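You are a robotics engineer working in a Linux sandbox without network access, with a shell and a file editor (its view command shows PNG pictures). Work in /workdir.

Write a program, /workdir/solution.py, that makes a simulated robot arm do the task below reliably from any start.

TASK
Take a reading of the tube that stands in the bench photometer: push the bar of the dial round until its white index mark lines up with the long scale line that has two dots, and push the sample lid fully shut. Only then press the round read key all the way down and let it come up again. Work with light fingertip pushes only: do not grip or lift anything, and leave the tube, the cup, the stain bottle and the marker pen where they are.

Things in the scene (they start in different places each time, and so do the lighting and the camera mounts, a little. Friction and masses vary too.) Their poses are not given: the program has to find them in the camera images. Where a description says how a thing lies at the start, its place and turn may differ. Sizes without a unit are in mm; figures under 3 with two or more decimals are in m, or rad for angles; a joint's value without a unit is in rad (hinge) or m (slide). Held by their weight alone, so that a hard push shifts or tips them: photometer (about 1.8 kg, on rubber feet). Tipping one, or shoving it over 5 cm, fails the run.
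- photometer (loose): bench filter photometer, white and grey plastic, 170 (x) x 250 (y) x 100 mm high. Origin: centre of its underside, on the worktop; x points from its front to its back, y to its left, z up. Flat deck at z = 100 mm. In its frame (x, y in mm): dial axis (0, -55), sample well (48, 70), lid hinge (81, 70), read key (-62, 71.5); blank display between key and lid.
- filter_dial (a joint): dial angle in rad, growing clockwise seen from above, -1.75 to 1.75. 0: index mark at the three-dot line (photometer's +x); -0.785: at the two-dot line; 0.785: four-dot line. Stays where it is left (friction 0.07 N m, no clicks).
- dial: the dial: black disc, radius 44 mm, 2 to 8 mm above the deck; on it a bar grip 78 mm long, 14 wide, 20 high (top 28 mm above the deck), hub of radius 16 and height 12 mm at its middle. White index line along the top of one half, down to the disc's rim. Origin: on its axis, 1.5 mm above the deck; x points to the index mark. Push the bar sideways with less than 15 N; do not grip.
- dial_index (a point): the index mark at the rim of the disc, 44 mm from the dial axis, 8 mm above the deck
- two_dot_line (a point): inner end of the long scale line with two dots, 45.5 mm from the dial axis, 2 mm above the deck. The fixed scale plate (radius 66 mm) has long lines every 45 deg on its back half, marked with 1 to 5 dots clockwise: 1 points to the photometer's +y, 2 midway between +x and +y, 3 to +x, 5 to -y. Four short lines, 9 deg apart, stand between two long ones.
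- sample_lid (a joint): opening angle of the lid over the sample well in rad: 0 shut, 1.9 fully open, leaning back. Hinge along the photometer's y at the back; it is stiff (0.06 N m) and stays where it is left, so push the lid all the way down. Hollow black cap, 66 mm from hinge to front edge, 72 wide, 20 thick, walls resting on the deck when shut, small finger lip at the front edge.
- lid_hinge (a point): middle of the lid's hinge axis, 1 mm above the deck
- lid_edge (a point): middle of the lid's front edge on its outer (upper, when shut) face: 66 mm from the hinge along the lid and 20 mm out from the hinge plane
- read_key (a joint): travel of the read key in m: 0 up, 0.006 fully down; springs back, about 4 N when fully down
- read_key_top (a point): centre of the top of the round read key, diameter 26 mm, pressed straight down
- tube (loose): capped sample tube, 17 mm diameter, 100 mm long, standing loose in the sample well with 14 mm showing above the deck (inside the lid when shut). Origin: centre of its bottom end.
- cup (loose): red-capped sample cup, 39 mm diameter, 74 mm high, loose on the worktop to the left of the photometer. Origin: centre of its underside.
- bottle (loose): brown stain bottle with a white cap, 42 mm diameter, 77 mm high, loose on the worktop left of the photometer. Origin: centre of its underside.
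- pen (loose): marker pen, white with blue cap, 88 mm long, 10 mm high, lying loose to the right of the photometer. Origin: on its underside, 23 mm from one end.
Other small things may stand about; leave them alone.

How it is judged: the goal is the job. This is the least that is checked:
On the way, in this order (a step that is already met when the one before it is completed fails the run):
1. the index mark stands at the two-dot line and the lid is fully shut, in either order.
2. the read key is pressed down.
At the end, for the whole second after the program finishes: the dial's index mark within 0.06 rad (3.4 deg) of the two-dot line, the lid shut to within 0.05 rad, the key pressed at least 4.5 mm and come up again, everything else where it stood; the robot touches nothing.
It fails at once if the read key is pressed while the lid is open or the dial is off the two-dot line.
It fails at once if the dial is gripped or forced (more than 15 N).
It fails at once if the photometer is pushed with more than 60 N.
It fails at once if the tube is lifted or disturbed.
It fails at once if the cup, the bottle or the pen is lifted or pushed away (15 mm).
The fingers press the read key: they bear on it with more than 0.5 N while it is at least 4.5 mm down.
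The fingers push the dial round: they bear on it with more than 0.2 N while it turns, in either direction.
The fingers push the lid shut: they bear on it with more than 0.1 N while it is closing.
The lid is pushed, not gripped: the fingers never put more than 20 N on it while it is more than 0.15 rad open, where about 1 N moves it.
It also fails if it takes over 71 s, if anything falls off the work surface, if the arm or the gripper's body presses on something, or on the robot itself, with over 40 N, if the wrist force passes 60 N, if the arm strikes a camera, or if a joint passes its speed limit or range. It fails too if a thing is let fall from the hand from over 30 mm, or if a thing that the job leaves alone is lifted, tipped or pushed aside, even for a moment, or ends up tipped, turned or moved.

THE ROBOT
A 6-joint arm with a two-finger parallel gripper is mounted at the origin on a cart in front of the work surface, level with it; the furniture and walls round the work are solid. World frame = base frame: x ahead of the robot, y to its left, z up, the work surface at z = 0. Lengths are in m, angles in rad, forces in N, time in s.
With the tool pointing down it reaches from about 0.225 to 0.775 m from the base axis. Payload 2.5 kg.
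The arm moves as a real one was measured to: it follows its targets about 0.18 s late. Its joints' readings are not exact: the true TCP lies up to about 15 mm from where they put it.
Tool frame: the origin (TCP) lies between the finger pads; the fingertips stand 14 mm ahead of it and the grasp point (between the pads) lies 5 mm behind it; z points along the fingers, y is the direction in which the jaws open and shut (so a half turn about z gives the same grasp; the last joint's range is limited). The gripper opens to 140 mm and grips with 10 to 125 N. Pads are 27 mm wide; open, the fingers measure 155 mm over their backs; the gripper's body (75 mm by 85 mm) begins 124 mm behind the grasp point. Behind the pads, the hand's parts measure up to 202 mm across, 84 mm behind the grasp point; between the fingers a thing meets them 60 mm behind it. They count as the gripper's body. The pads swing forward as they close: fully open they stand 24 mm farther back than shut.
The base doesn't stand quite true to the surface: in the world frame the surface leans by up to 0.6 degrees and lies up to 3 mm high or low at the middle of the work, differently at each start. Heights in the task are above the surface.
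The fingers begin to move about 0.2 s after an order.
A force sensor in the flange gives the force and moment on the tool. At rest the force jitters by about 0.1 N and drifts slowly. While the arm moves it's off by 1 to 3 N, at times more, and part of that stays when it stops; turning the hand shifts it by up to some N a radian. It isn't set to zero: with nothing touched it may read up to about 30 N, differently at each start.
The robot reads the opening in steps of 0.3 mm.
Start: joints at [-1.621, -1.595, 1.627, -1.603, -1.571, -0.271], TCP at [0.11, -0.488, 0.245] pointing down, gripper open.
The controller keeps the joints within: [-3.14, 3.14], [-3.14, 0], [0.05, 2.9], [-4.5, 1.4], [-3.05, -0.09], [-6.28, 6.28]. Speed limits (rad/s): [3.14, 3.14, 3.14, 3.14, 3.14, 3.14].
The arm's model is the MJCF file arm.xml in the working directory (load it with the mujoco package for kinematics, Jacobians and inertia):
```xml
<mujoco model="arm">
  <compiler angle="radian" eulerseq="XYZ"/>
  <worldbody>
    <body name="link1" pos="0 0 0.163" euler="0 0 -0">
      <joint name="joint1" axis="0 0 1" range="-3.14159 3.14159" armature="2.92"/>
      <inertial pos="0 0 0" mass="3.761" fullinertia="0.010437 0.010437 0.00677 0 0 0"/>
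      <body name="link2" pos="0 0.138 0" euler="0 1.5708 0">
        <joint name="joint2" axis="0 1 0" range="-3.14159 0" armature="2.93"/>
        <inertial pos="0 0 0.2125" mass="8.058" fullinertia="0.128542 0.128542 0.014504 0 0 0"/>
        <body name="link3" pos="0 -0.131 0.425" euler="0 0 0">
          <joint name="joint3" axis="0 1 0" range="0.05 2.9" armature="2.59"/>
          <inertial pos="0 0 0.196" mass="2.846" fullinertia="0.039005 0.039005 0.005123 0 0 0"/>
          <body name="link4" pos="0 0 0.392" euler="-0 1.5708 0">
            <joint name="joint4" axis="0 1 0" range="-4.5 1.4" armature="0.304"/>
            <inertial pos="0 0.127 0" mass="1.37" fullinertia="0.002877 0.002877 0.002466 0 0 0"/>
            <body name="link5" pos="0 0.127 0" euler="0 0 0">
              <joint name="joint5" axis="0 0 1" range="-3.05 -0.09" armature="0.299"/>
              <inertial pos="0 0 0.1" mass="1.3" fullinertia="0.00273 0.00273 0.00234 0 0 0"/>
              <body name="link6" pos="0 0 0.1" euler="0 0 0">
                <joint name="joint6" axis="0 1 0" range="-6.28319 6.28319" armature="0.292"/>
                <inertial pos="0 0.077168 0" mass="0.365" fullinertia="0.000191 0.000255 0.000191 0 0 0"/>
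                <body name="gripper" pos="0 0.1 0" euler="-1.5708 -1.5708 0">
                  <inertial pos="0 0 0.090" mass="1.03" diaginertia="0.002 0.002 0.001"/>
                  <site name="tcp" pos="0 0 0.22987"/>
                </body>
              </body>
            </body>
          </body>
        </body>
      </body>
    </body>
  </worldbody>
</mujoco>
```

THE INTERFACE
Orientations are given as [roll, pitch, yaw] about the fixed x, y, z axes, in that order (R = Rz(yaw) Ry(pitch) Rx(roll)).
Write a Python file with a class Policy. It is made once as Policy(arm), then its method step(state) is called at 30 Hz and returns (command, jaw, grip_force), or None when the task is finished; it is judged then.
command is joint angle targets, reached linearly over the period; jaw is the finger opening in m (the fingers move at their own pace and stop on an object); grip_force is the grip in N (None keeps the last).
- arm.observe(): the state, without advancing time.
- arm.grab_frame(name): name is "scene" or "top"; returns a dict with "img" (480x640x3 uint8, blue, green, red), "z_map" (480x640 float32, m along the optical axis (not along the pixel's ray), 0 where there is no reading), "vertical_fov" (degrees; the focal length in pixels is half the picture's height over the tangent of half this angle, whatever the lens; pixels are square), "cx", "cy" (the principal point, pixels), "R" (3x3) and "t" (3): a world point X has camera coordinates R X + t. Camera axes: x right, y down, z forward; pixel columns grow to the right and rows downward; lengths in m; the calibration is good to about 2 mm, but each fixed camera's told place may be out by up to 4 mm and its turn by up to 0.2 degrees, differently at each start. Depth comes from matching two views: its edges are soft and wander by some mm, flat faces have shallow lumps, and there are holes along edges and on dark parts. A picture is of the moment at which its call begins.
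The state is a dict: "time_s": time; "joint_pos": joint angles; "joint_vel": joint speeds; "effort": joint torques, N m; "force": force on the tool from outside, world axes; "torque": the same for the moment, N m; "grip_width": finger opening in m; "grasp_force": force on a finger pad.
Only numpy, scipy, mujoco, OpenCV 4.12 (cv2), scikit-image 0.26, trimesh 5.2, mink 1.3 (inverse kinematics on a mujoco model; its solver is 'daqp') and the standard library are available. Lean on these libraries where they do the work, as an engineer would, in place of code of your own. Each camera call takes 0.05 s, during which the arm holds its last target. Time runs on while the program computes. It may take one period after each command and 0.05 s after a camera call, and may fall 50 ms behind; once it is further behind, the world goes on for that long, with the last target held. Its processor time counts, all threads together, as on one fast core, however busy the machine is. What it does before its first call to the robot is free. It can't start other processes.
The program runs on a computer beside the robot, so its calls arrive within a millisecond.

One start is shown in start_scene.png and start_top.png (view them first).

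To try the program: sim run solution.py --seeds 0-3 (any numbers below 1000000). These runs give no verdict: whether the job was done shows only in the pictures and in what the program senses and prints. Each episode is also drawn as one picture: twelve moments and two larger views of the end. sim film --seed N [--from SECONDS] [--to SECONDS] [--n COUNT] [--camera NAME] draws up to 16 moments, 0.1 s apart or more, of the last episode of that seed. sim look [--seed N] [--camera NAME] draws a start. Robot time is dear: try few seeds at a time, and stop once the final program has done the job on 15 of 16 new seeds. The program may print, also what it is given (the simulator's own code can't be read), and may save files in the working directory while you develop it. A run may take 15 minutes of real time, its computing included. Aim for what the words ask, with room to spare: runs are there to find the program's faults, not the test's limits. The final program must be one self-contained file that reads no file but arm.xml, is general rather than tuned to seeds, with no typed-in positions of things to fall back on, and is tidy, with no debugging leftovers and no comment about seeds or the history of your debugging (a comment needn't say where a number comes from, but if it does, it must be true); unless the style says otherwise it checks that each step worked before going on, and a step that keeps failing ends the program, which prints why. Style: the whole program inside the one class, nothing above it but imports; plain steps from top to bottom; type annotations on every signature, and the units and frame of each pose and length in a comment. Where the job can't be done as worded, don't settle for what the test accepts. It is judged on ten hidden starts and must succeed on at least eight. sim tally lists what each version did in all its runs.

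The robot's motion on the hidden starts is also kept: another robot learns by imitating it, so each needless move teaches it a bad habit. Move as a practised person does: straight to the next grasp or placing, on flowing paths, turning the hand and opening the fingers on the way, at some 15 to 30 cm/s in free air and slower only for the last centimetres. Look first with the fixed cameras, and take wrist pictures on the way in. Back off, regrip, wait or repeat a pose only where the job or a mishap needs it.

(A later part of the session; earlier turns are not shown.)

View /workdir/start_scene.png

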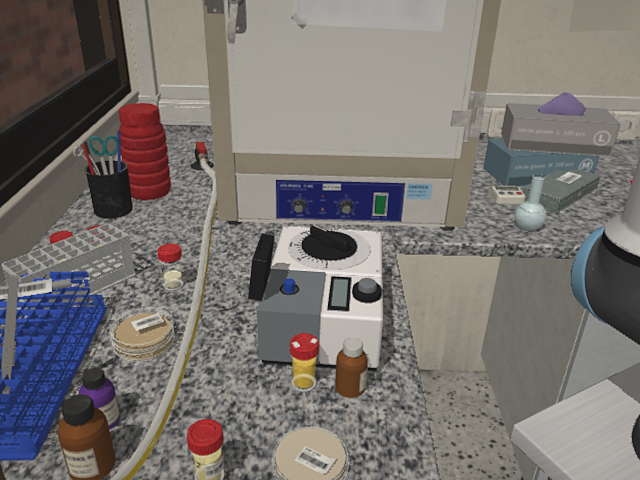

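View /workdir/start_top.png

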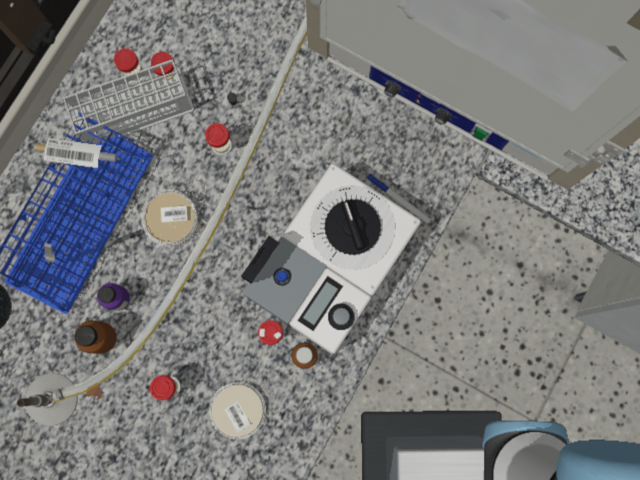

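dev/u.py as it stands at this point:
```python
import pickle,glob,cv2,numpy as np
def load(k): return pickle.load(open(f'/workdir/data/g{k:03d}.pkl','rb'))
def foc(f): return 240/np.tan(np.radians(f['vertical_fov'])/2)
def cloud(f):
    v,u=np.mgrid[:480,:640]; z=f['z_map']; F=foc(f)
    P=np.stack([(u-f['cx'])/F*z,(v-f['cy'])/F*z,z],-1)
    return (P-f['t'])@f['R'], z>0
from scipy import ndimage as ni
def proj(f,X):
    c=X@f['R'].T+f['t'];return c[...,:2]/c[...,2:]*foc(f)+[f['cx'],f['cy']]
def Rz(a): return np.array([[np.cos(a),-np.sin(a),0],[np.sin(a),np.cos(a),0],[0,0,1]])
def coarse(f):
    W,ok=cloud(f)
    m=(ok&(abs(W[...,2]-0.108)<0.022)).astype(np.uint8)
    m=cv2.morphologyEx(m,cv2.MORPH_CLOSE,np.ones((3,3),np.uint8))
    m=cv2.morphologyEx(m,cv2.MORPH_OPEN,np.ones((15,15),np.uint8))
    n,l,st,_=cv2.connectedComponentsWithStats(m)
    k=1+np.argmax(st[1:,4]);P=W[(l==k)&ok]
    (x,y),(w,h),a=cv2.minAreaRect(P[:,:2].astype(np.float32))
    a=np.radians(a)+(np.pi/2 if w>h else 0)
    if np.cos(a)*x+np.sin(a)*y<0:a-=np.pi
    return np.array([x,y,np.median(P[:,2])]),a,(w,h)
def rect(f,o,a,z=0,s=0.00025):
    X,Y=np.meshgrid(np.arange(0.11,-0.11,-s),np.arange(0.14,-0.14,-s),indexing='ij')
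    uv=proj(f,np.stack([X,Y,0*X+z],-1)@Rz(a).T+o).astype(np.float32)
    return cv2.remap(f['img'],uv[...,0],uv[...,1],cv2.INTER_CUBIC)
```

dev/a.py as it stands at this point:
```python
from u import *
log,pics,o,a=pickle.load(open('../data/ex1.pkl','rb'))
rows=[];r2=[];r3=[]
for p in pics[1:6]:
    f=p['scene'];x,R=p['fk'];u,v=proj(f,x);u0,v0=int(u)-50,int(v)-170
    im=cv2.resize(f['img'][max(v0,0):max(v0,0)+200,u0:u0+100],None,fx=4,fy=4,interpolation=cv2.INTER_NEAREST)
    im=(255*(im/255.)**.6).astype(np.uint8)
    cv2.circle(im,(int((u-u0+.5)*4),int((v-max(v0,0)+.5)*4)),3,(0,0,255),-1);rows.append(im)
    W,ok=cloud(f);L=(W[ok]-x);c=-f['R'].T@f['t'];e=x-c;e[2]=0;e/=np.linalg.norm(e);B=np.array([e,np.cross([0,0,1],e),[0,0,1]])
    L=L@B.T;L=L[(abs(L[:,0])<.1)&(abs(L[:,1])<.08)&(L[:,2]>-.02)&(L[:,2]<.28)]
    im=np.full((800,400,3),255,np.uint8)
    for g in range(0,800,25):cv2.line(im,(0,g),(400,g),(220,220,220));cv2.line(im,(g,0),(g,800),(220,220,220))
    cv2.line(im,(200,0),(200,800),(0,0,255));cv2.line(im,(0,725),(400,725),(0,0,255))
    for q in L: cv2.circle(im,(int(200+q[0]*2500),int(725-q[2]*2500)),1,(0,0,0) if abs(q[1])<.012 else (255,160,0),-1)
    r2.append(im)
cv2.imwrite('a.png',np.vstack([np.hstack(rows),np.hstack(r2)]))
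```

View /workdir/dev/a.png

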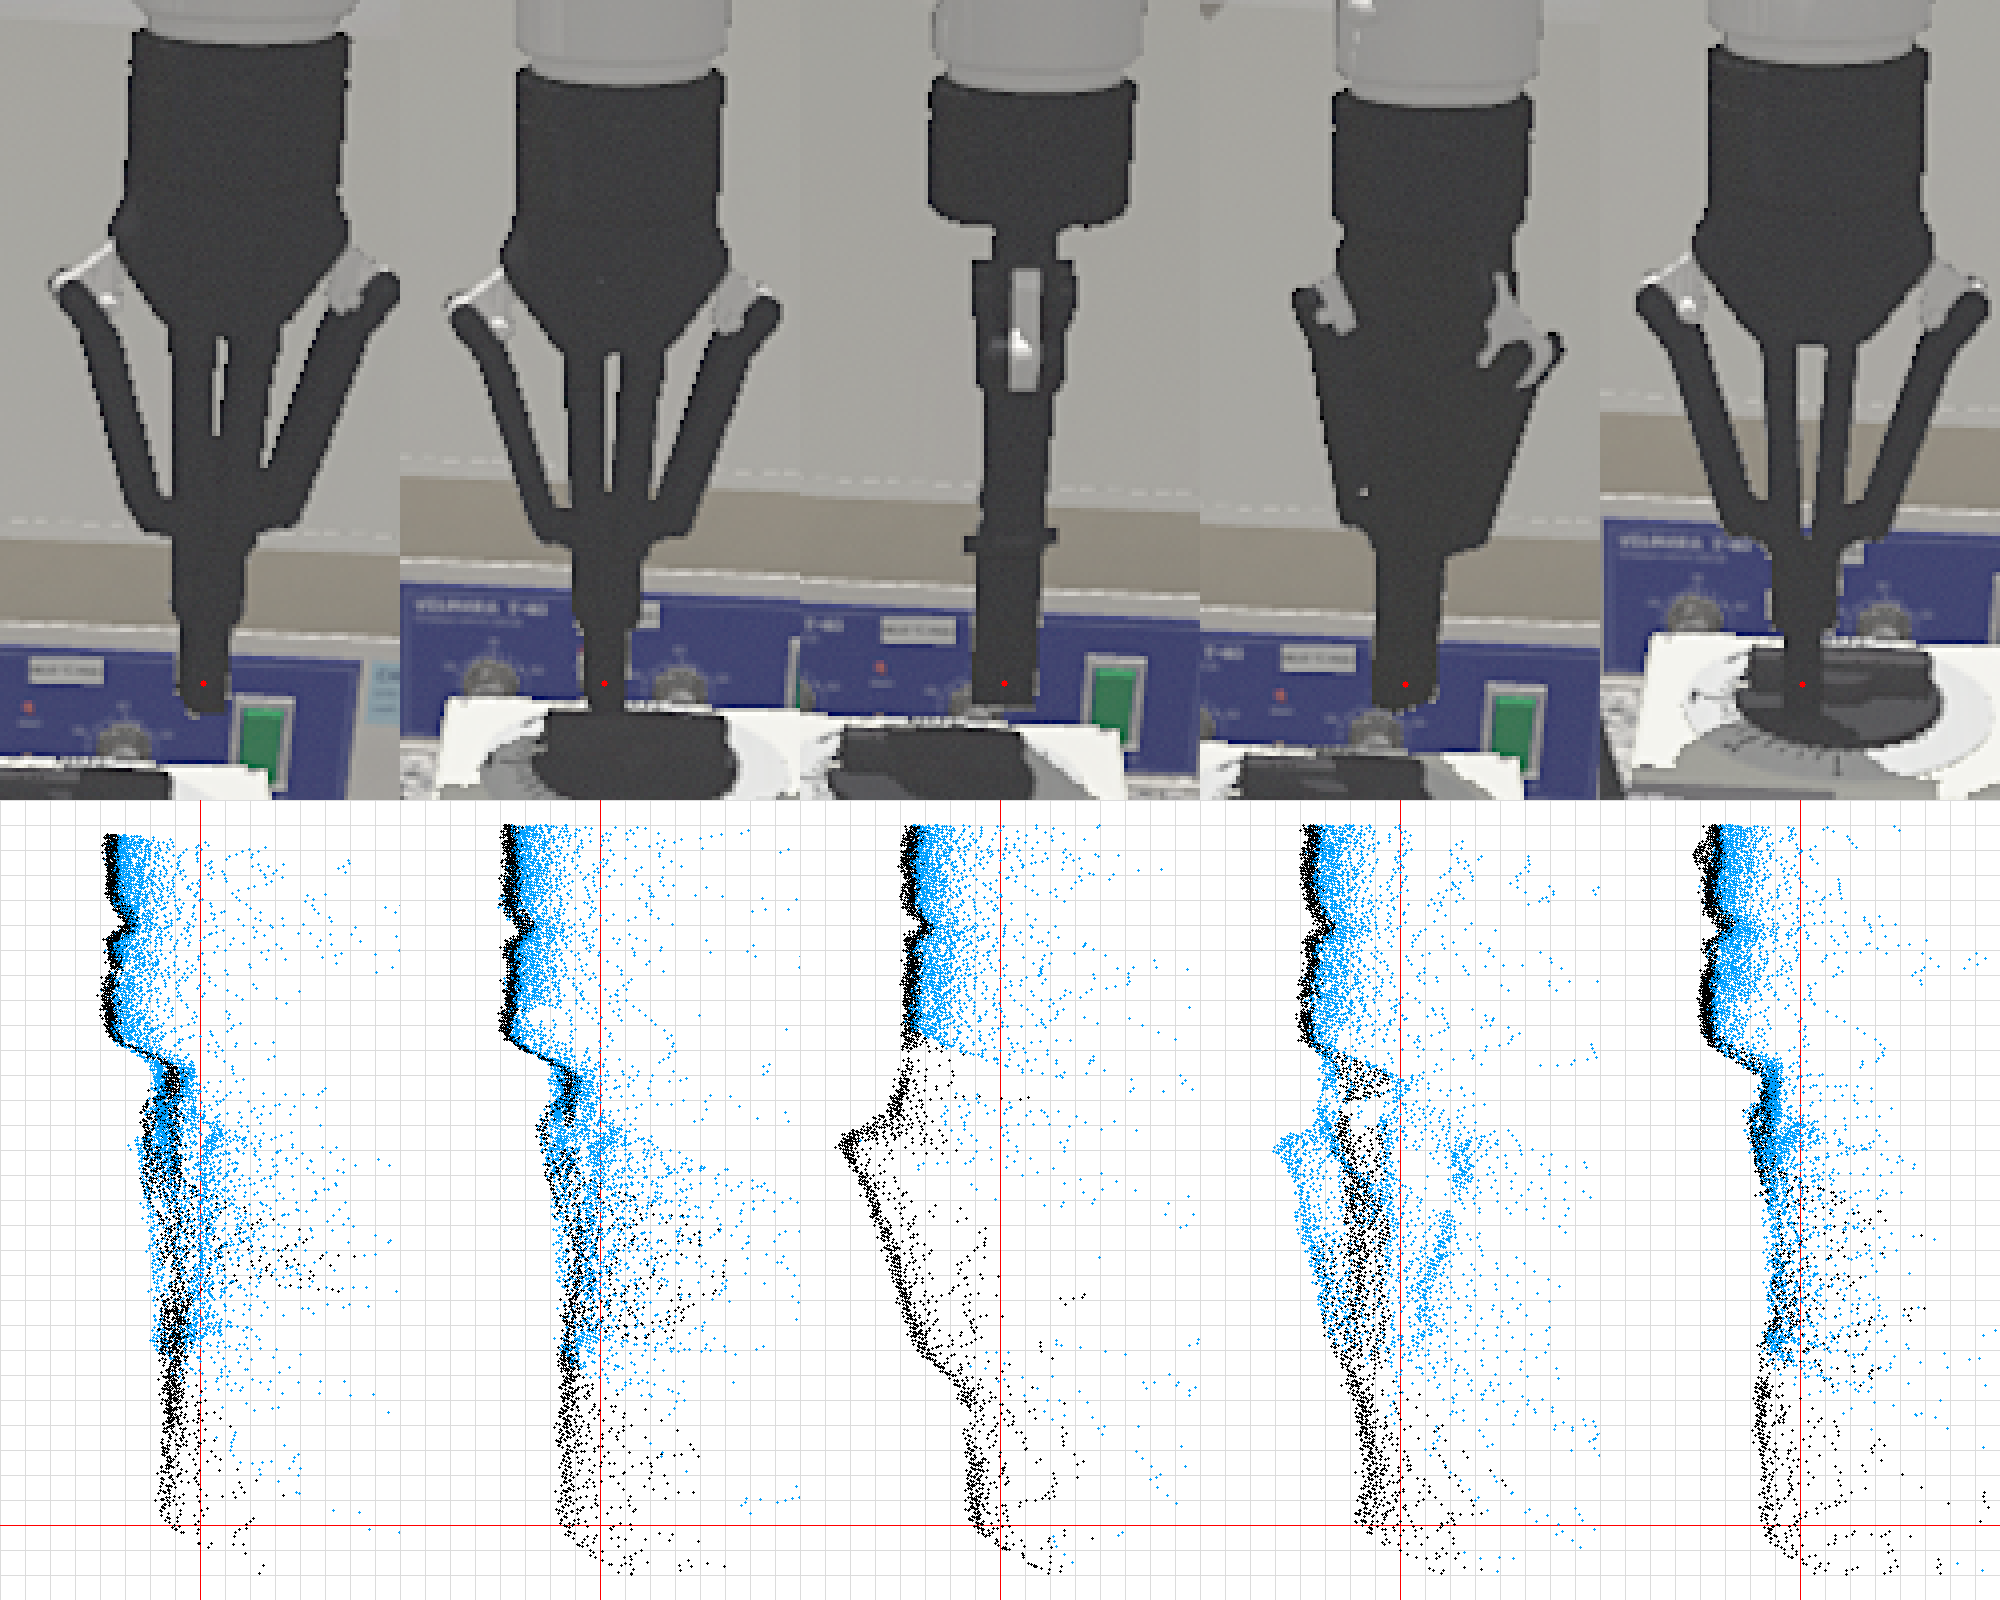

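```bash
cd /workdir; cat > solution.py <<'E'
from collections.abc import Iterator, Sequence
from typing import Any

import cv2
import mink
import mujoco
import numpy as np
from scipy.interpolate import BSpline
from scipy.spatial.transform import Rotation


class Policy:
    """Sets the photometer's dial, shuts its lid and presses its read key with closed fingertips.

    Lengths are in m, angles in rad, forces in N and times in s.
    World frame: the robot's base frame.
    Deck frame: the photometer's axes (x to its back, y to its left, z up), with the origin at the
    middle of its deck.
    Pose: [x, y, z, heading] in the deck frame. x, y, z is the middle of the closed fingertips,
    which always point straight down; heading is the jaws' direction, anticlockwise from x.
    """

    PERIOD = 1 / 30  # s

    # The photometer: m, deck frame, unless marked.
    DECK_HEIGHT = 0.100  # above the worktop
    DECK_SIZE = (0.170, 0.250)
    DISPLAY = np.array([-0.024, 0.0715, 0.001])  # middle of the display
    BEZEL_SIZE = (0.028, 0.0825)
    SCREEN_SIZE = (0.0215, 0.0675)
    DISC = np.array([0.0, -0.055, 0.005])  # on the dial's axis, half way up its disc
    DISC_RADIUS = 0.044
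    BAR_TOP = 0.028
    BAR_HALF_LENGTH = 0.039
    BAR_HALF_WIDTH = 0.007
    TWO_DOTS = -np.pi / 4  # rad, clockwise from x like every dial angle
    DIAL_TOLERANCE = 0.025  # rad
    HINGE = np.array([0.081, 0.070, 0.001])
    LID_LENGTH = 0.066
    LID_THICKNESS = 0.020
    KEY_TOP = np.array([-0.062, 0.0715, 0.019])
    KEY_TRAVEL = 0.006

    # The closed hand: m, tool frame.
    TIP_AHEAD = 0.014  # fingertips ahead of the TCP
    TIP_HALF_THICKNESS = 0.0075  # along the jaws' direction
    FLANGE_BEHIND = 0.2439  # flange behind the fingertips
    FLANGE_RADIUS = 0.0315
    BODY_RADIUS = 0.0375

    # Motion of the fingertips.
    TRAVEL_SPEED = 0.28  # m/s
    TOUCH_SPEED = 0.007  # m/s
    ACCELERATION = 0.6  # m/s^2
    TURN_SPEED = 1.5  # rad/s

    def __init__(self, arm: Any) -> None:
        self.arm = arm
        model = mujoco.MjModel.from_xml_path("arm.xml")
        self.commanded = mink.Configuration(model)
        self.measured = mink.Configuration(model)
        self.tcp_task = mink.FrameTask("tcp", "site", position_cost=1.0, orientation_cost=1.0)
        self.state: dict[str, Any] = {}
        self.axes = np.eye(3)  # the deck's axes as columns, world frame
        self.origin: dict[str, np.ndarray] = {}  # the deck's origin as each camera sees it: m, world frame
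        self.arm_error = np.zeros(3)  # true fingertips minus where the joints put them: m, deck frame
        self.correction = np.zeros(3)  # the part of arm_error faded into the commands: m, deck frame
        self.pose = np.zeros(4)  # the last commanded pose
        self.speed = 0.0  # the last commanded speed, m/s
        self.free_force = np.zeros(3)  # the force reading with nothing touched: N, world frame
        self.dial_bias = 0.0  # dial angle seen minus dial angle the finger is placed for, rad
        self.job = self.take_reading()

    def step(self, state: dict[str, Any]) -> tuple[np.ndarray, float, float] | None:
        self.state = state
        joints = next(self.job, None)
        return None if joints is None else (joints, 0.0, 20.0)

    # ------------------------------------------------------------------ the job

    def take_reading(self) -> Iterator[np.ndarray]:
        """The whole job, as a stream of joint targets."""
        try:
            dial_angle, lid_angle, key_height = self.survey()
            yield from self.set_dial(dial_angle)
            yield from self.shut_lid(lid_angle)
            yield from self.press_key(key_height)
            print("Reading taken.")
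        except RuntimeError as reason:
            print(f"Stopped: {reason}.")
            if self.pose.any():
                yield from self.rise(0.08, 0.0)

    def survey(self) -> tuple[float, float, float]:
        """Finds the photometer. Returns the dial and lid angles (rad) and the key's height (m, deck frame)."""
        for _ in range(3):
            top, scene = self.arm.grab_frame("top"), self.arm.grab_frame("scene")
            if not self.locate_photometer(top, scene):
                continue
            seen = self.read_dial(top), self.read_lid(top), self.read_key(scene)
            if None not in seen:
                self.state = self.arm.observe()
                self.commanded.update(self.state["joint_pos"])
                self.pose = self.felt_pose()
                self.free_force = self.state["force"]
                return seen
        raise RuntimeError("the cameras do not show the photometer with its dial, lid and key")

    def set_dial(self, angle: float) -> Iterator[np.ndarray]:
        """Pushes the dial from `angle` (rad) to the two-dot line.

        The finger pushes the bar's unmarked half, so the top camera keeps sight of the index line.
        """
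        for _ in range(3):
            way = float(np.sign(self.TWO_DOTS - angle))
            start = angle - way * 0.25
            yield from self.reach_beside_bar(start, way)
            if not self.overloaded():
                yield from self.sweep_dial(start, way, angle)
            yield from self.leave_bar(way)
            angle = self.read_dial(self.arm.grab_frame("top"))
            if angle is None:
                yield from self.glide([self.pose + [-0.06, 0.0, 0.02, 0.0]], [0.0])
                yield from self.settle()
                angle = self.read_dial(self.arm.grab_frame("top"))
            if angle is None:
                raise RuntimeError("the index line cannot be seen")
            if abs(angle - self.TWO_DOTS) < self.DIAL_TOLERANCE:
                return
        raise RuntimeError(f"the dial stays {angle - self.TWO_DOTS:+.3f} rad off the two-dot line")

    def reach_beside_bar(self, start: float, way: float) -> Iterator[np.ndarray]:
        """Swings in and sets the finger down beside the bar, sighting the hand on the way."""
        beside = self.bar_pose(start, way)
        distance = np.linalg.norm((beside - self.pose)[:2])  # m
        # Of the two headings that are alike, take the one that the wrist has to turn less for.
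        here, there = (self.to_world(pose[:3], "scene") for pose in (self.pose, beside))
        swing = np.arctan2(there[1], there[0]) - np.arctan2(here[1], here[0])
        self.pose[3] += np.pi * np.round((beside[3] - self.pose[3] - swing) / np.pi)
        # Heights of the path: m, deck frame.
        above = np.r_[beside[:2], 0.055, beside[3]]
        before = above + (self.pose - above) * min(0.5, 0.09 / distance)
        before[2] = max(0.060, before[2] - 0.005)
        path = [before, above, np.r_[beside[:2], 0.030, beside[3]], beside]
        sighted = distance < 0.2
        for joints in self.glide(path, [self.TRAVEL_SPEED, 0.12, 0.06, 0.02]):
            yield joints
            if self.overloaded():
                return
            gap = np.linalg.norm((self.felt_pose() - beside)[:2])  # m
            if not sighted and gap < 0.10:
                sighted = self.sight_hand(self.arm.grab_frame("scene"))
                if not sighted and gap < 0.04:
                    raise RuntimeError("the scene camera does not show the hand")

    def sweep_dial(self, start: float, way: float, first_seen: float) -> Iterator[np.ndarray]:
        """Carries the finger round the dial's axis from `start` (rad), slowing as the index closes in."""
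        placed, rate = start, 0.4  # rad, rad/s
        # Each stage aims `short` of the line and ends with a look when `left` is left to turn (rad).
        for short, left in [(0.15, 0.40), (0.05, 0.13)] + [(0.0, 0.006)] * 4:
            deadline = self.state["time_s"] + 5.0
            while way * (self.TWO_DOTS - self.dial_bias - self.felt_dial(way)) > left:
                if self.overloaded() or self.state["time_s"] > deadline:
                    return
                ahead = max(0.0, way * (self.TWO_DOTS - self.dial_bias - placed) - short)
                rate = min(rate + 4.0 * self.PERIOD, self.TURN_SPEED, np.sqrt(4.0 * ahead))
                placed += way * min(rate * self.PERIOD, ahead)
                yield self.command(self.bar_pose(placed, way))
            felt = self.felt_dial(way)
            seen = self.read_dial(self.arm.grab_frame("top"))
            if seen is None:
                continue
            if short == 0.0 or abs(seen - first_seen) > 0.02:
                self.dial_bias = seen - felt
            if way * (self.TWO_DOTS - seen) < 0.015:
                return

    def leave_bar(self, way: float) -> Iterator[np.ndarray]:
        """Draws the finger back from the bar and up, still moving at the end."""
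        self.speed = 0.0
        back = self.pose + way * 0.005 * np.array([np.cos(self.pose[3]), np.sin(self.pose[3]), 0.0, 0.0]) * -1
        yield from self.glide([back + [0, 0, 0.004, 0], np.r_[back[:2], 0.042, back[3]]], [0.08, 0.12])

    def shut_lid(self, angle: float) -> Iterator[np.ndarray]:
        """Reaches over the lid, open by `angle` (rad), and draws it forward and down on to the deck."""
        for _ in range(2):
            behind = self.lid_pose(angle) + [0.016, 0.0, 0.0, 0.0]
            clear = 0.092  # m, deck frame: over the upright lid
            lifted = np.r_[self.pose[:2], 0.070, self.pose[3]]
            over = np.r_[0.3 * self.pose[:2] + 0.7 * behind[:2], clear, 0.15 * self.pose[3] + 0.85 * behind[3]]
            arc = [self.lid_pose(opening) for opening in np.linspace(angle, 0.25, 8)]
            shut = self.lid_pose(0.0)
            path = [lifted, over, np.r_[behind[:2], clear, behind[3]], behind, *arc, shut + [0, 0, 0.003, 0]]
            speeds = [0.2, self.TRAVEL_SPEED, 0.18, 0.08] + [0.08] * 7 + [0.04, self.TOUCH_SPEED]
            for joints in self.glide(path, speeds):
                yield joints
                if self.overloaded():
                    break
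            stop = yield from self.press_down(shut[2] - 0.005, 3.0)
            if stop is not None and abs(stop - shut[2]) < 0.0045:
                # The shut lid's height is known, so touching it refines the arm's error.
                self.arm_error[2] += shut[2] - stop
                return
            yield from self.rise(clear, 0.0)
        raise RuntimeError("the lid does not come to rest on the deck")

    def press_key(self, key_height: float) -> Iterator[np.ndarray]:
        """Presses the key to its stop and lets it come up to `key_height` (m, deck frame) again."""
        key = np.r_[self.KEY_TOP, self.pose[3]]
        bottom = key[2] - self.KEY_TRAVEL  # m, deck frame
        for _ in range(2):
            hop = 0.048  # m, deck frame
            path = [np.r_[self.pose[:2], hop, key[3]], np.r_[key[:2], hop, key[3]], key + [0, 0, 0.012, 0], key]
            yield from self.glide(path, [0.16, 0.16, 0.06, 2 * self.TOUCH_SPEED])
            stop = yield from self.press_down(bottom - 0.004, 6.5)
            if stop is not None and abs(stop - bottom) < 0.003:
                break
        else:
            raise RuntimeError("the read key does not go down to its stop")
        yield from self.rise(0.075, 0.0)
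        for _ in range(3):
            height = self.read_key(self.arm.grab_frame("scene"))
            if height is not None and height > key_height - self.KEY_TRAVEL / 2:
                return
            yield from self.settle()
        raise RuntimeError("the read key does not come up again")

    # ------------------------------------------------------------------ where the finger goes

    def bar_pose(self, angle: float, way: float) -> np.ndarray:
        """The pose that touches the bar's unmarked end at dial `angle` (rad), to turn it `way` (+1: clockwise).

        The finger's back is turned a little off the bar, so that it bears on the very end.
        """
        heading = 1.5 * np.pi - angle - way * 0.1
        # x along the unmarked half, y anticlockwise of it: m.
        tip = [self.BAR_HALF_LENGTH - 0.002, way * (self.BAR_HALF_WIDTH + self.TIP_HALF_THICKNESS), 0.0]
        x, y, _ = self.DISC + self.turn(np.pi - angle) @ tip
        return np.array([x, y, 0.015, heading - np.pi])

    def lid_pose(self, angle: float) -> np.ndarray:
        """The pose that touches the lid's outer face when it is open by `angle` (rad)."""
        inset = 0.016  # m from the lid's front edge
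        along, out = np.array([-np.cos(angle), 0, np.sin(angle)]), np.array([np.sin(angle), 0, np.cos(angle)])
        edge = self.HINGE + self.LID_LENGTH * along + self.LID_THICKNESS * out
        # While the lid leans back its edge rests on the finger's back; after that the tip is on its face.
        contact = edge - inset * (np.array([0.0, 0.0, 1.0]) if angle > np.pi / 2 else along)
        return np.r_[contact + [self.TIP_HALF_THICKNESS, 0.0, 0.0], np.pi]

    # ------------------------------------------------------------------ moving and feeling

    def glide(self, corners: Sequence[np.ndarray], speeds: Sequence[float]) -> Iterator[np.ndarray]:
        """Follows a curve that rounds the poses `corners` and ends at the last, at up to `speeds` (m/s) there."""
        controls = np.column_stack([[self.pose, *corners], [max(speeds[0], 0.15), *speeds]])
        degree = min(2, len(corners))
        knots = np.r_[[0.0] * degree, np.linspace(0.0, 1.0, len(controls) - degree + 1), [1.0] * degree]
        curve = BSpline(knots, controls, degree)(np.linspace(0.0, 1.0, 300))
        poses, speed = curve[:, :4], curve[:, 4]
        lengths = np.linalg.norm(np.diff(poses[:, :3], axis=0), axis=1) + 1e-9
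        speed[1:] = np.minimum(speed[1:], self.TURN_SPEED * lengths / (abs(np.diff(poses[:, 3])) + 1e-12))
        speed[0] = self.speed
        # Limit the acceleration, forwards and then backwards along the curve.
        gain = 2 * self.ACCELERATION * np.r_[0.0, np.cumsum(lengths)]
        squared = np.minimum.accumulate(speed**2 - gain) + gain
        squared = np.minimum.accumulate((squared + gain)[::-1])[::-1] - gain
        speed = np.sqrt(np.maximum(squared, 1e-8))
        times = np.r_[0.0, np.cumsum(2 * lengths / (speed[1:] + speed[:-1]))]
        elapsed = 0.0
        while elapsed < times[-1]:
            elapsed += self.PERIOD
            self.speed = float(np.interp(elapsed, times, speed))
            yield self.command(np.array([np.interp(elapsed, times, column) for column in poses.T]))

    def rise(self, height: float, end_speed: float) -> Iterator[np.ndarray]:
        """Lifts the fingertips straight up to `height` (m, deck frame)."""
        self.speed = 0.0
        top = np.r_[self.pose[:2], max(height, self.pose[2]), self.pose[3]]
        yield from self.glide([0.1 * self.pose + 0.9 * top, top], [0.15, end_speed])

    def settle(self) -> Iterator[np.ndarray]:
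        """Holds the pose until the lagging arm has caught up."""
        for _ in range(10):
            yield self.command(self.pose)

    def press_down(self, floor: float, force: float) -> Generator[np.ndarray, None, float | None]:
        """Creeps down until something pushes back with `force` (N), but not below `floor` (m, deck frame).

        Returns the height (m, deck frame) at which the fingertips were stopped, or None.
        """
        readings = [self.state["force"][2]]
        lowest = self.pose[2]
        while self.felt_pose()[2] > floor:
            readings.append(self.state["force"][2])
            if readings[-1] - np.median(readings[:5]) > force or self.overloaded():
                # The commands run ahead of the arm: take that lead back, to keep the push light.
                stop = self.felt_pose()[2]
                self.speed = 0.0
                yield self.command(np.r_[self.pose[:2], stop, self.pose[3]])
                return stop
            lowest = max(lowest - self.TOUCH_SPEED * self.PERIOD, floor - 0.002)
            yield self.command(np.r_[self.pose[:2], lowest, self.pose[3]])
        self.speed = 0.0
        return None

    def command(self, pose: np.ndarray) -> np.ndarray:
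        """The joint targets that put the true fingertips at `pose`."""
        self.pose = pose.copy()
        self.correction += 0.25 * (self.arm_error - self.correction)
        tcp = self.to_world(pose[:3] - self.correction + [0.0, 0.0, self.TIP_AHEAD], "scene")
        jaws = self.axes @ self.turn(pose[3])[:, 0]  # world frame
        down = np.array([0.0, 0.0, -1.0])
        self.tcp_task.set_target(mink.SE3.from_rotation_and_translation(
            mink.SO3.from_matrix(np.column_stack([np.cross(jaws, down), jaws, down])), tcp))
        for _ in range(3):
            self.commanded.integrate_inplace(mink.solve_ik(self.commanded, [self.tcp_task], 1.0, "daqp"), 1.0)
        return self.commanded.q

    def felt_pose(self) -> np.ndarray:
        """The pose that the joint readings give, corrected for the arm's error."""
        self.measured.update(self.state["joint_pos"])
        tool = self.measured.get_transform_frame_to_world("tcp", "site")
        tip = self.to_deck(tool.apply(np.array([0.0, 0.0, self.TIP_AHEAD])), "scene") + self.correction
        jaws = self.turn(-self.pose[3]) @ self.axes.T @ tool.rotation().as_matrix()[:, 1]
        return np.r_[tip, self.pose[3] + np.arctan(jaws[1] / jaws[0])]

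    def felt_dial(self, way: float) -> float:
        """The dial angle (rad) that the finger has reached, going by the hand's heading."""
        return self.bar_pose(0.0, way)[3] - self.felt_pose()[3]

    def overloaded(self) -> bool:
        """Whether the hand meets more force than any push of this job needs."""
        return bool(np.linalg.norm(self.state["force"] - self.free_force) > 11.0)

    # ------------------------------------------------------------------ seeing

    def locate_photometer(self, top: dict[str, Any], scene: dict[str, Any]) -> bool:
        """Sets the deck frame: roughly from the deck's outline in depth, then from the disc and display."""
        points = self.point_cloud(top)  # m, world frame
        level = (abs(points[..., 2] - self.DECK_HEIGHT - 0.008) < 0.022).astype(np.uint8)
        level = cv2.morphologyEx(level, cv2.MORPH_CLOSE, np.ones((3, 3), np.uint8))
        level = cv2.morphologyEx(level, cv2.MORPH_OPEN, np.ones((15, 15), np.uint8))
        count, labels, stats, _ = cv2.connectedComponentsWithStats(level)
        if count < 2:
            return False
        deck = points[(labels == 1 + np.argmax(stats[1:, cv2.CC_STAT_AREA])) & (top["z_map"] > 0)]
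        middle, sides, degrees = cv2.minAreaRect(deck[:, :2].astype(np.float32))
        if not np.allclose(sorted(sides), self.DECK_SIZE, atol=0.04):
            return False
        yaw = np.radians(degrees) + (np.pi / 2 if sides[0] > sides[1] else 0.0)
        self.origin["top"] = np.r_[middle, np.median(deck[:, 2])]

        # The outline fits either way round; the disc and display tell which.
        fits = []
        for self.axes in (self.turn(yaw), self.turn(yaw + np.pi)):
            (disc, disc_score), (display, display_score) = self.find_disc(top), self.find_display(top, "top")
            fits.append((min(disc_score, display_score), disc, display))
        score, disc, display = max(fits, key=lambda fit: fit[0])
        if score < 0.6:
            return False
        seen, known = display - disc, self.DISPLAY - self.DISC
        self.axes = self.turn(np.arctan2(seen[1], seen[0]) - np.arctan2(known[1], known[0]))
        self.origin["top"] = disc - self.axes @ self.DISC

        # The hand is sighted with the scene camera, so the deck is placed in that camera's view too.
        self.origin["scene"] = self.origin["top"].copy()
        x, y, z = self.to_deck(self.point_cloud(scene, 2), "scene").reshape(-1, 3).T
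        bare = (x > -0.035) & (x < 0.07) & (y > 0.0) & (y < 0.11) & (abs(z) < 0.02)
        if bare.sum() < 50:
            return False
        self.origin["scene"][2] += np.median(z[bare])
        display, score = self.find_display(scene, "scene")
        self.origin["scene"] = display - self.axes @ self.DISPLAY
        return score > 0.6

    def find_disc(self, top: dict[str, Any]) -> tuple[np.ndarray, float]:
        """The middle of the dial's disc (m, world frame) and how well it matches."""
        x, y = self.grid(0.050, 0.050)
        return self.find_dark_shape(top, "top", self.DISC, np.hypot(x, y) < self.DISC_RADIUS)

    def find_display(self, frame: dict[str, Any], camera: str) -> tuple[np.ndarray, float]:
        """The middle of the display (m, world frame) and how well it matches."""
        x, y = self.grid(0.0165, 0.047)
        bezel, screen = ((abs(x) < a / 2) & (abs(y) < b / 2) for a, b in (self.BEZEL_SIZE, self.SCREEN_SIZE))
        return self.find_dark_shape(frame, camera, self.DISPLAY, bezel & ~screen)

    def find_dark_shape(self, frame: dict[str, Any], camera: str, near: np.ndarray,
                        shape: np.ndarray) -> tuple[np.ndarray, float]:
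        """Finds a level black shape near a point (m, deck frame). Returns its middle (m, world frame) and score."""
        x, y = self.grid(*(np.array(shape.shape) // 2 * self.CELL + 0.02))
        view = self.sample(frame, camera, near + np.dstack([x, y, 0 * x]))
        black, white = np.percentile(view[::4, ::4], [3, 90])
        # Clipping well below white keeps shadows from counting.
        dark = -np.clip(view, black, black + 0.5 * (white - black)).astype(np.float32)
        scores = cv2.matchTemplate(dark, shape.astype(np.float32), cv2.TM_CCOEFF_NORMED)
        _, score, _, (column, row) = cv2.minMaxLoc(scores)
        cell = row + shape.shape[0] // 2, column + shape.shape[1] // 2
        return self.to_world(near + [x[cell], y[cell], 0.0], camera), score

    def read_dial(self, top: dict[str, Any]) -> float | None:
        """The dial's angle (rad) from the white line on top of its bar, or None if that is hidden."""
        angles = np.arange(-1.9, 1.9, 0.004)[:, None, None]
        along = np.linspace(0.014, 0.034, 11)[:, None]  # m from the axis
        across = np.array([-0.0045, -0.001, 0.001, 0.0045])  # m from the line
        x = along * np.cos(angles) + across * np.sin(angles)
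        y = across * np.cos(angles) - along * np.sin(angles)
        points = np.stack([x + self.DISC[0], y + self.DISC[1], np.full_like(x, self.BAR_TOP)], axis=-1)
        grey = self.sample(top, "top", points.reshape(len(angles), -1, 3)).reshape(x.shape)
        ridge = grey[..., 1:3].mean(axis=2) - grey[..., [0, 3]].max(axis=2)
        contrast = np.median(ridge, axis=1)
        if contrast.max() < 15:
            return None
        near = abs(angles.ravel() - angles.ravel()[contrast.argmax()]) < 0.15
        weights = np.maximum(contrast - 0.5 * contrast.max(), 0.0) * near
        return float(np.average(angles.ravel(), weights=weights))

    def read_lid(self, top: dict[str, Any]) -> float | None:
        """The lid's opening angle (rad) from where its front edge stands in depth."""
        x, y, z = (self.to_deck(self.point_cloud(top, 2), "top") - self.HINGE).reshape(-1, 3).T
        edge = (abs(y) < 0.025) & (z > 0.012) & (abs(np.hypot(x, z) - self.LID_LENGTH) < 0.012)
        if edge.sum() < 10:
            return None
        return float(np.median(np.arctan2(z[edge], -x[edge])) - self.LID_THICKNESS / 2 / self.LID_LENGTH)

    def read_key(self, scene: dict[str, Any]) -> float | None:
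        """The height of the key's top (m, deck frame) in the scene camera's depth."""
        x, y, z = (self.to_deck(self.point_cloud(scene), "scene") - self.KEY_TOP).reshape(-1, 3).T
        on_key = (np.hypot(x, y) < 0.010) & (abs(z) < 0.012)
        return float(self.KEY_TOP[2] + np.median(z[on_key])) if on_key.sum() >= 10 else None

    def sight_hand(self, scene: dict[str, Any]) -> bool:
        """Sets the arm's error from the black hand in a scene picture taken at the present joint readings."""
        tip = self.felt_pose()[:3] - self.correction  # m, deck frame
        eye = self.to_deck(-scene["R"].T @ scene["t"], "scene")
        # Columns: level away from the camera, level to its left, up.
        view = self.turn(np.arctan2(tip[1] - eye[1], tip[0] - eye[0]))
        error = np.zeros(3)  # m, along those columns

        # Range: from the depth of the round body and wrist.
        cloud = self.to_deck(self.point_cloud(scene, 2), "scene").reshape(-1, 3)
        away, left, up = ((cloud - tip) @ view).T
        body = (abs(away + 0.02) < 0.045) & (abs(left) < 0.06) & (abs(up - self.FLANGE_BEHIND + 0.02) < 0.015)
        if body.sum() < 50:
            return False
        aside = left - np.median(left[body])
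        front = body & (abs(aside) < 0.018)
        error[0] = np.median(away[front] + np.sqrt(self.BODY_RADIUS**2 - aside[front] ** 2))

        # Sideways: from the middle of the black fingers.
        left, up = self.grid(0.04, 0.018)
        strip = np.dstack([np.full_like(up, error[0]), left, up + 0.038])
        fingers = self.sample(scene, "scene", tip + strip @ view.T)
        black = np.percentile(fingers, 10)
        dark = fingers < 1.3 * black + 8
        widths = dark.sum(axis=0) * self.CELL
        clean = (widths > 0.012) & (widths < 0.036)
        if clean.sum() < 20:
            return False
        error[1] = np.median((dark * left).sum(axis=0)[clean] / dark.sum(axis=0)[clean])

        # Height: from where the black body meets the bright flange.
        left, up = self.grid(0.006, 0.025)
        strip = np.dstack([np.full_like(up, error[0] - self.FLANGE_RADIUS), left + error[1], up + self.FLANGE_BEHIND])
        profile = self.sample(scene, "scene", tip + strip @ view.T).mean(axis=0)
        bright = profile > black + 0.5 * (np.median(profile[profile > 1.3 * black + 8]) - black)
        if bright[0] or not bright.any():
            return False
        error[2] = up[0, bright.argmax()]
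        if np.linalg.norm(error) > 0.03:
            return False
        self.arm_error = view @ error
        return True

    # ------------------------------------------------------------------ frames and pictures

    @staticmethod
    def turn(angle: float) -> np.ndarray:
        """The rotation matrix for `angle` (rad) anticlockwise about z."""
        return Rotation.from_rotvec([0.0, 0.0, angle]).as_matrix()

    def to_world(self, points: np.ndarray, camera: str) -> np.ndarray:
        """Points (m) from the deck frame to the world frame as `camera` sees it."""
        return points @ self.axes.T + self.origin[camera]

    def to_deck(self, points: np.ndarray, camera: str) -> np.ndarray:
        """Points (m) from the world frame as `camera` sees it to the deck frame."""
        return (points - self.origin[camera]) @ self.axes

    def grid(self, half_x: float, half_y: float) -> tuple[np.ndarray, np.ndarray]:
        """Coordinates (m) of the cells of a rectangle about zero; x runs along the rows' index."""
        rows, columns = round(half_x / self.CELL), round(half_y / self.CELL)
        x, y = np.mgrid[-rows:rows + 1, -columns:columns + 1] * self.CELL
        return x, y

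    @staticmethod
    def focal_length(frame: dict[str, Any]) -> float:
        """The focal length in pixels."""
        return frame["img"].shape[0] / 2 / np.tan(np.radians(frame["vertical_fov"]) / 2)

    def point_cloud(self, frame: dict[str, Any], stride: int = 1) -> np.ndarray:
        """The point (m, world frame) of every `stride`-th pixel; the camera's own place where there is no depth."""
        depth = frame["z_map"][::stride, ::stride]
        rows, columns = np.indices(depth.shape) * stride
        scale = depth / self.focal_length(frame)
        points = np.dstack([(columns - frame["cx"]) * scale, (rows - frame["cy"]) * scale, depth])
        return (points - frame["t"]) @ frame["R"]

    def sample(self, frame: dict[str, Any], camera: str, points: np.ndarray) -> np.ndarray:
        """The brightness (strongest colour channel) at a 2-D array of points (m, deck frame)."""
        seen = self.to_world(points, camera) @ frame["R"].T + frame["t"]
        pixels = seen[..., :2] / seen[..., 2:] * self.focal_length(frame) + [frame["cx"], frame["cy"]]
        brightness = np.maximum.reduce(cv2.split(frame["img"])).astype(np.float32)
        return cv2.remap(brightness, pixels.astype(np.float32), None, cv2.INTER_LINEAR,
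                         borderMode=cv2.BORDER_REPLICATE)
E
sed -i 's/import Iterator, Sequence/import Generator, Iterator, Sequence/; s|^    PERIOD = 1 / 30  # s|&\n    CELL = 0.0004  # m, the side of a cell of a resampled picture|' solution.py
cat > dev/t.py <<'E'
import sys,time;sys.path[:0]=['/workdir','/workdir/dev']
from u import *
from solution import Policy
cv2.setNumThreads(1)
ims=[]
for k in range(12):
    d=load(k);p=Policy(None);t=time.process_time();ok=p.locate_photometer(d['top'],d['scene']);t=time.process_time()-t
    a=p.read_dial(d['top']);x,y=p.grid(.024,.024)
    key=p.to_deck(p.find_dark_shape(d['top'],'top',np.array([-.062,.0715,.005]),(np.hypot(x,y)<.0205)&(np.hypot(x,y)>.0135))[0],'top')
    yaw=np.arctan2(p.axes[1,0],p.axes[0,0])
    print(k,ok,'t%.3f'%t,'yaw%.3f'%yaw,((p.origin['scene']-p.origin['top'])*1e3).round(1),'dial %.3f %.3f lid %.2f key %.4f'%(a,p.read_dial(d['top2']),p.read_lid(d['top']),p.read_key(d['scene'])),(key*1e3).round(1),
      'sc',np.round([p.find_disc(d['top'])[1],p.find_display(d['top'],'top')[1],p.find_display(d['scene'],'scene')[1]],2),'flange row',proj(d['scene'],p.to_world(np.array([-.12,-.04,.065+.244]),'scene')).round())
    im=rect(d['top'],p.origin['top'],yaw,0.002,0.0005)
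    for an in np.arange(-2,3)*np.pi/4:
        for r in (.05,.058): cv2.circle(im,(int(round((.14+.055+r*np.sin(an))/.0005)),int(round((.11-r*np.cos(an))/.0005))),1,(0,0,255),-1)
    cv2.circle(im,(int(round((.14+.055+.042*np.sin(a))/.0005)),int(round((.11-.042*np.cos(a))/.0005))),1,(0,255,0),-1)
    ims.append(im)
cv2.imwrite('dev/a.png',np.vstack([np.hstack(ims[i:i+3]) for i in range(0,12,3)]))
log,pics,o,a=pickle.load(open('data/ex1.pkl','rb'))
p=Policy(None);p.locate_photometer(pics[0]['top'],pics[0]['scene'])
for q in pics[1:]:
    p.state=q['state'];t=time.process_time();ok=p.sight_hand(q['scene']);t=time.process_time()-t
    print(ok,round(t,3),(p.arm_error*1e3).round(1),(p.felt_pose()*1e3).round(1),p.read_dial(q['top']),p.read_key(q['scene']))
E
python dev/t.py
```

View /workdir/dev/a.png

```text
0 True t2.005 yaw1.123 [-6.8 -2.1 -4.3] dial 0.027 0.027 lid 1.46 key 0.0186 [-62.4  70.7   5. ] sc [0.92 0.92 0.88] flange row [403.  31.]
1 True t0.437 yaw1.054 [2.9 3.4 1.3] dial 0.000 0.000 lid 1.83 key 0.0210 [-62.4  71.5   5. ] sc [0.92 0.92 0.88] flange row [445.  41.]
2 True t0.407 yaw1.177 [ 4.  -3.8 -3.3] dial 1.153 1.153 lid 1.56 key 0.0216 [-61.6  70.3   5. ] sc [0.93 0.92 0.87] flange row [419.  29.]
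3 True t0.826 yaw1.022 [-8.7  4.9 -5.3] dial 0.492 0.492 lid 1.63 key 0.0172 [-62.4  70.3   5. ] sc [0.93 0.92 0.89] flange row [400.  28.]
4 True t0.734 yaw0.875 [ 4.4 -1.   3.6] dial 1.060 1.060 lid 1.85 key 0.0198 [-62.   71.1   5. ] sc [0.92 0.93 0.88] flange row [437.  48.]
5 True t1.131 yaw0.957 [4.3 1.9 1.9] dial 0.849 0.850 lid 1.54 key 0.0183 [-62.   70.7   5. ] sc [0.92 0.92 0.88] flange row [426.  49.]
6 True t2.050 yaw0.804 [ 3.9  1.8 -4.1] dial 0.948 0.948 lid 1.47 key 0.0204 [-61.6  70.7   5. ] sc [0.93 0.91 0.85] flange row [408.  54.]
7 True t1.756 yaw1.146 [-1.2 -0.8 -8.7] dial 0.320 0.320 lid 1.43 key 0.0197 [-62.   70.7   5. ] sc [0.92 0.91 0.89] flange row [366.  57.]
8 True t0.866 yaw1.107 [ 6.1 -0.4  1.5] dial 1.364 1.364 lid 1.46 key 0.0197 [-62.4  71.1   5. ] sc [0.92 0.93 0.89] flange row [420.  64.]
9 True t1.240 yaw1.206 [-6.6 -0.5 -0.4] dial 0.429 0.428 lid 1.77 key 0.0216 [-62.   70.7   5. ] sc [0.9  0.93 0.89] flange row [385.  55.]
10 True t0.696 yaw0.780 [ 2.3 -1.1 -4.1] dial 0.357 0.357 lid 1.74 key 0.0194 [-61.6  70.7   5. ] sc [0.92 0.91 0.82] flange row [416.  49.]
11 True t0.943 yaw0.885 [ 2.4  1.7 -2.7] dial 1.431 1.431 lid 1.47 key 0.0202 [-61.6  70.3   5. ] sc [0.93 0.92 0.86] flange row [400.  43.]
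True 0.011 [ 0.4 -2.6 -5.2] [-45.3   0.3  93.  193.9] 0.004730396763900044 0.01889873438771543
True 0.012 [ 0.6 -1.8 -6. ] [ 13.6 -20.1  58.  193.9] None 0.021741576168120585
True 0.011 [ 0.7 -2.2 -5.6] [ -28.5  -39.8   58.  1563.4] 0.0029707534523631075 0.020780001549609704
True 0.01 [ 0.9 -1.7 -5.6] [ -29.7  -67.8   58.  -792.6] 0.0002664295048156413 0.020575134509220466
True 0.011 [ 0.4 -1.4 -5.6] [14.9 29.8 53.  -8.2] None 0.020354998182420148
True 0.011 [ 0.  -1.5 -5.6] [14.9 29.9 23.  -7.7] None 0.0201338574188986
False 0.009 [ 0.  -1.5 -5.6] [15.1 29.8  8.7 -7.5] None 0.020605445619667748
```

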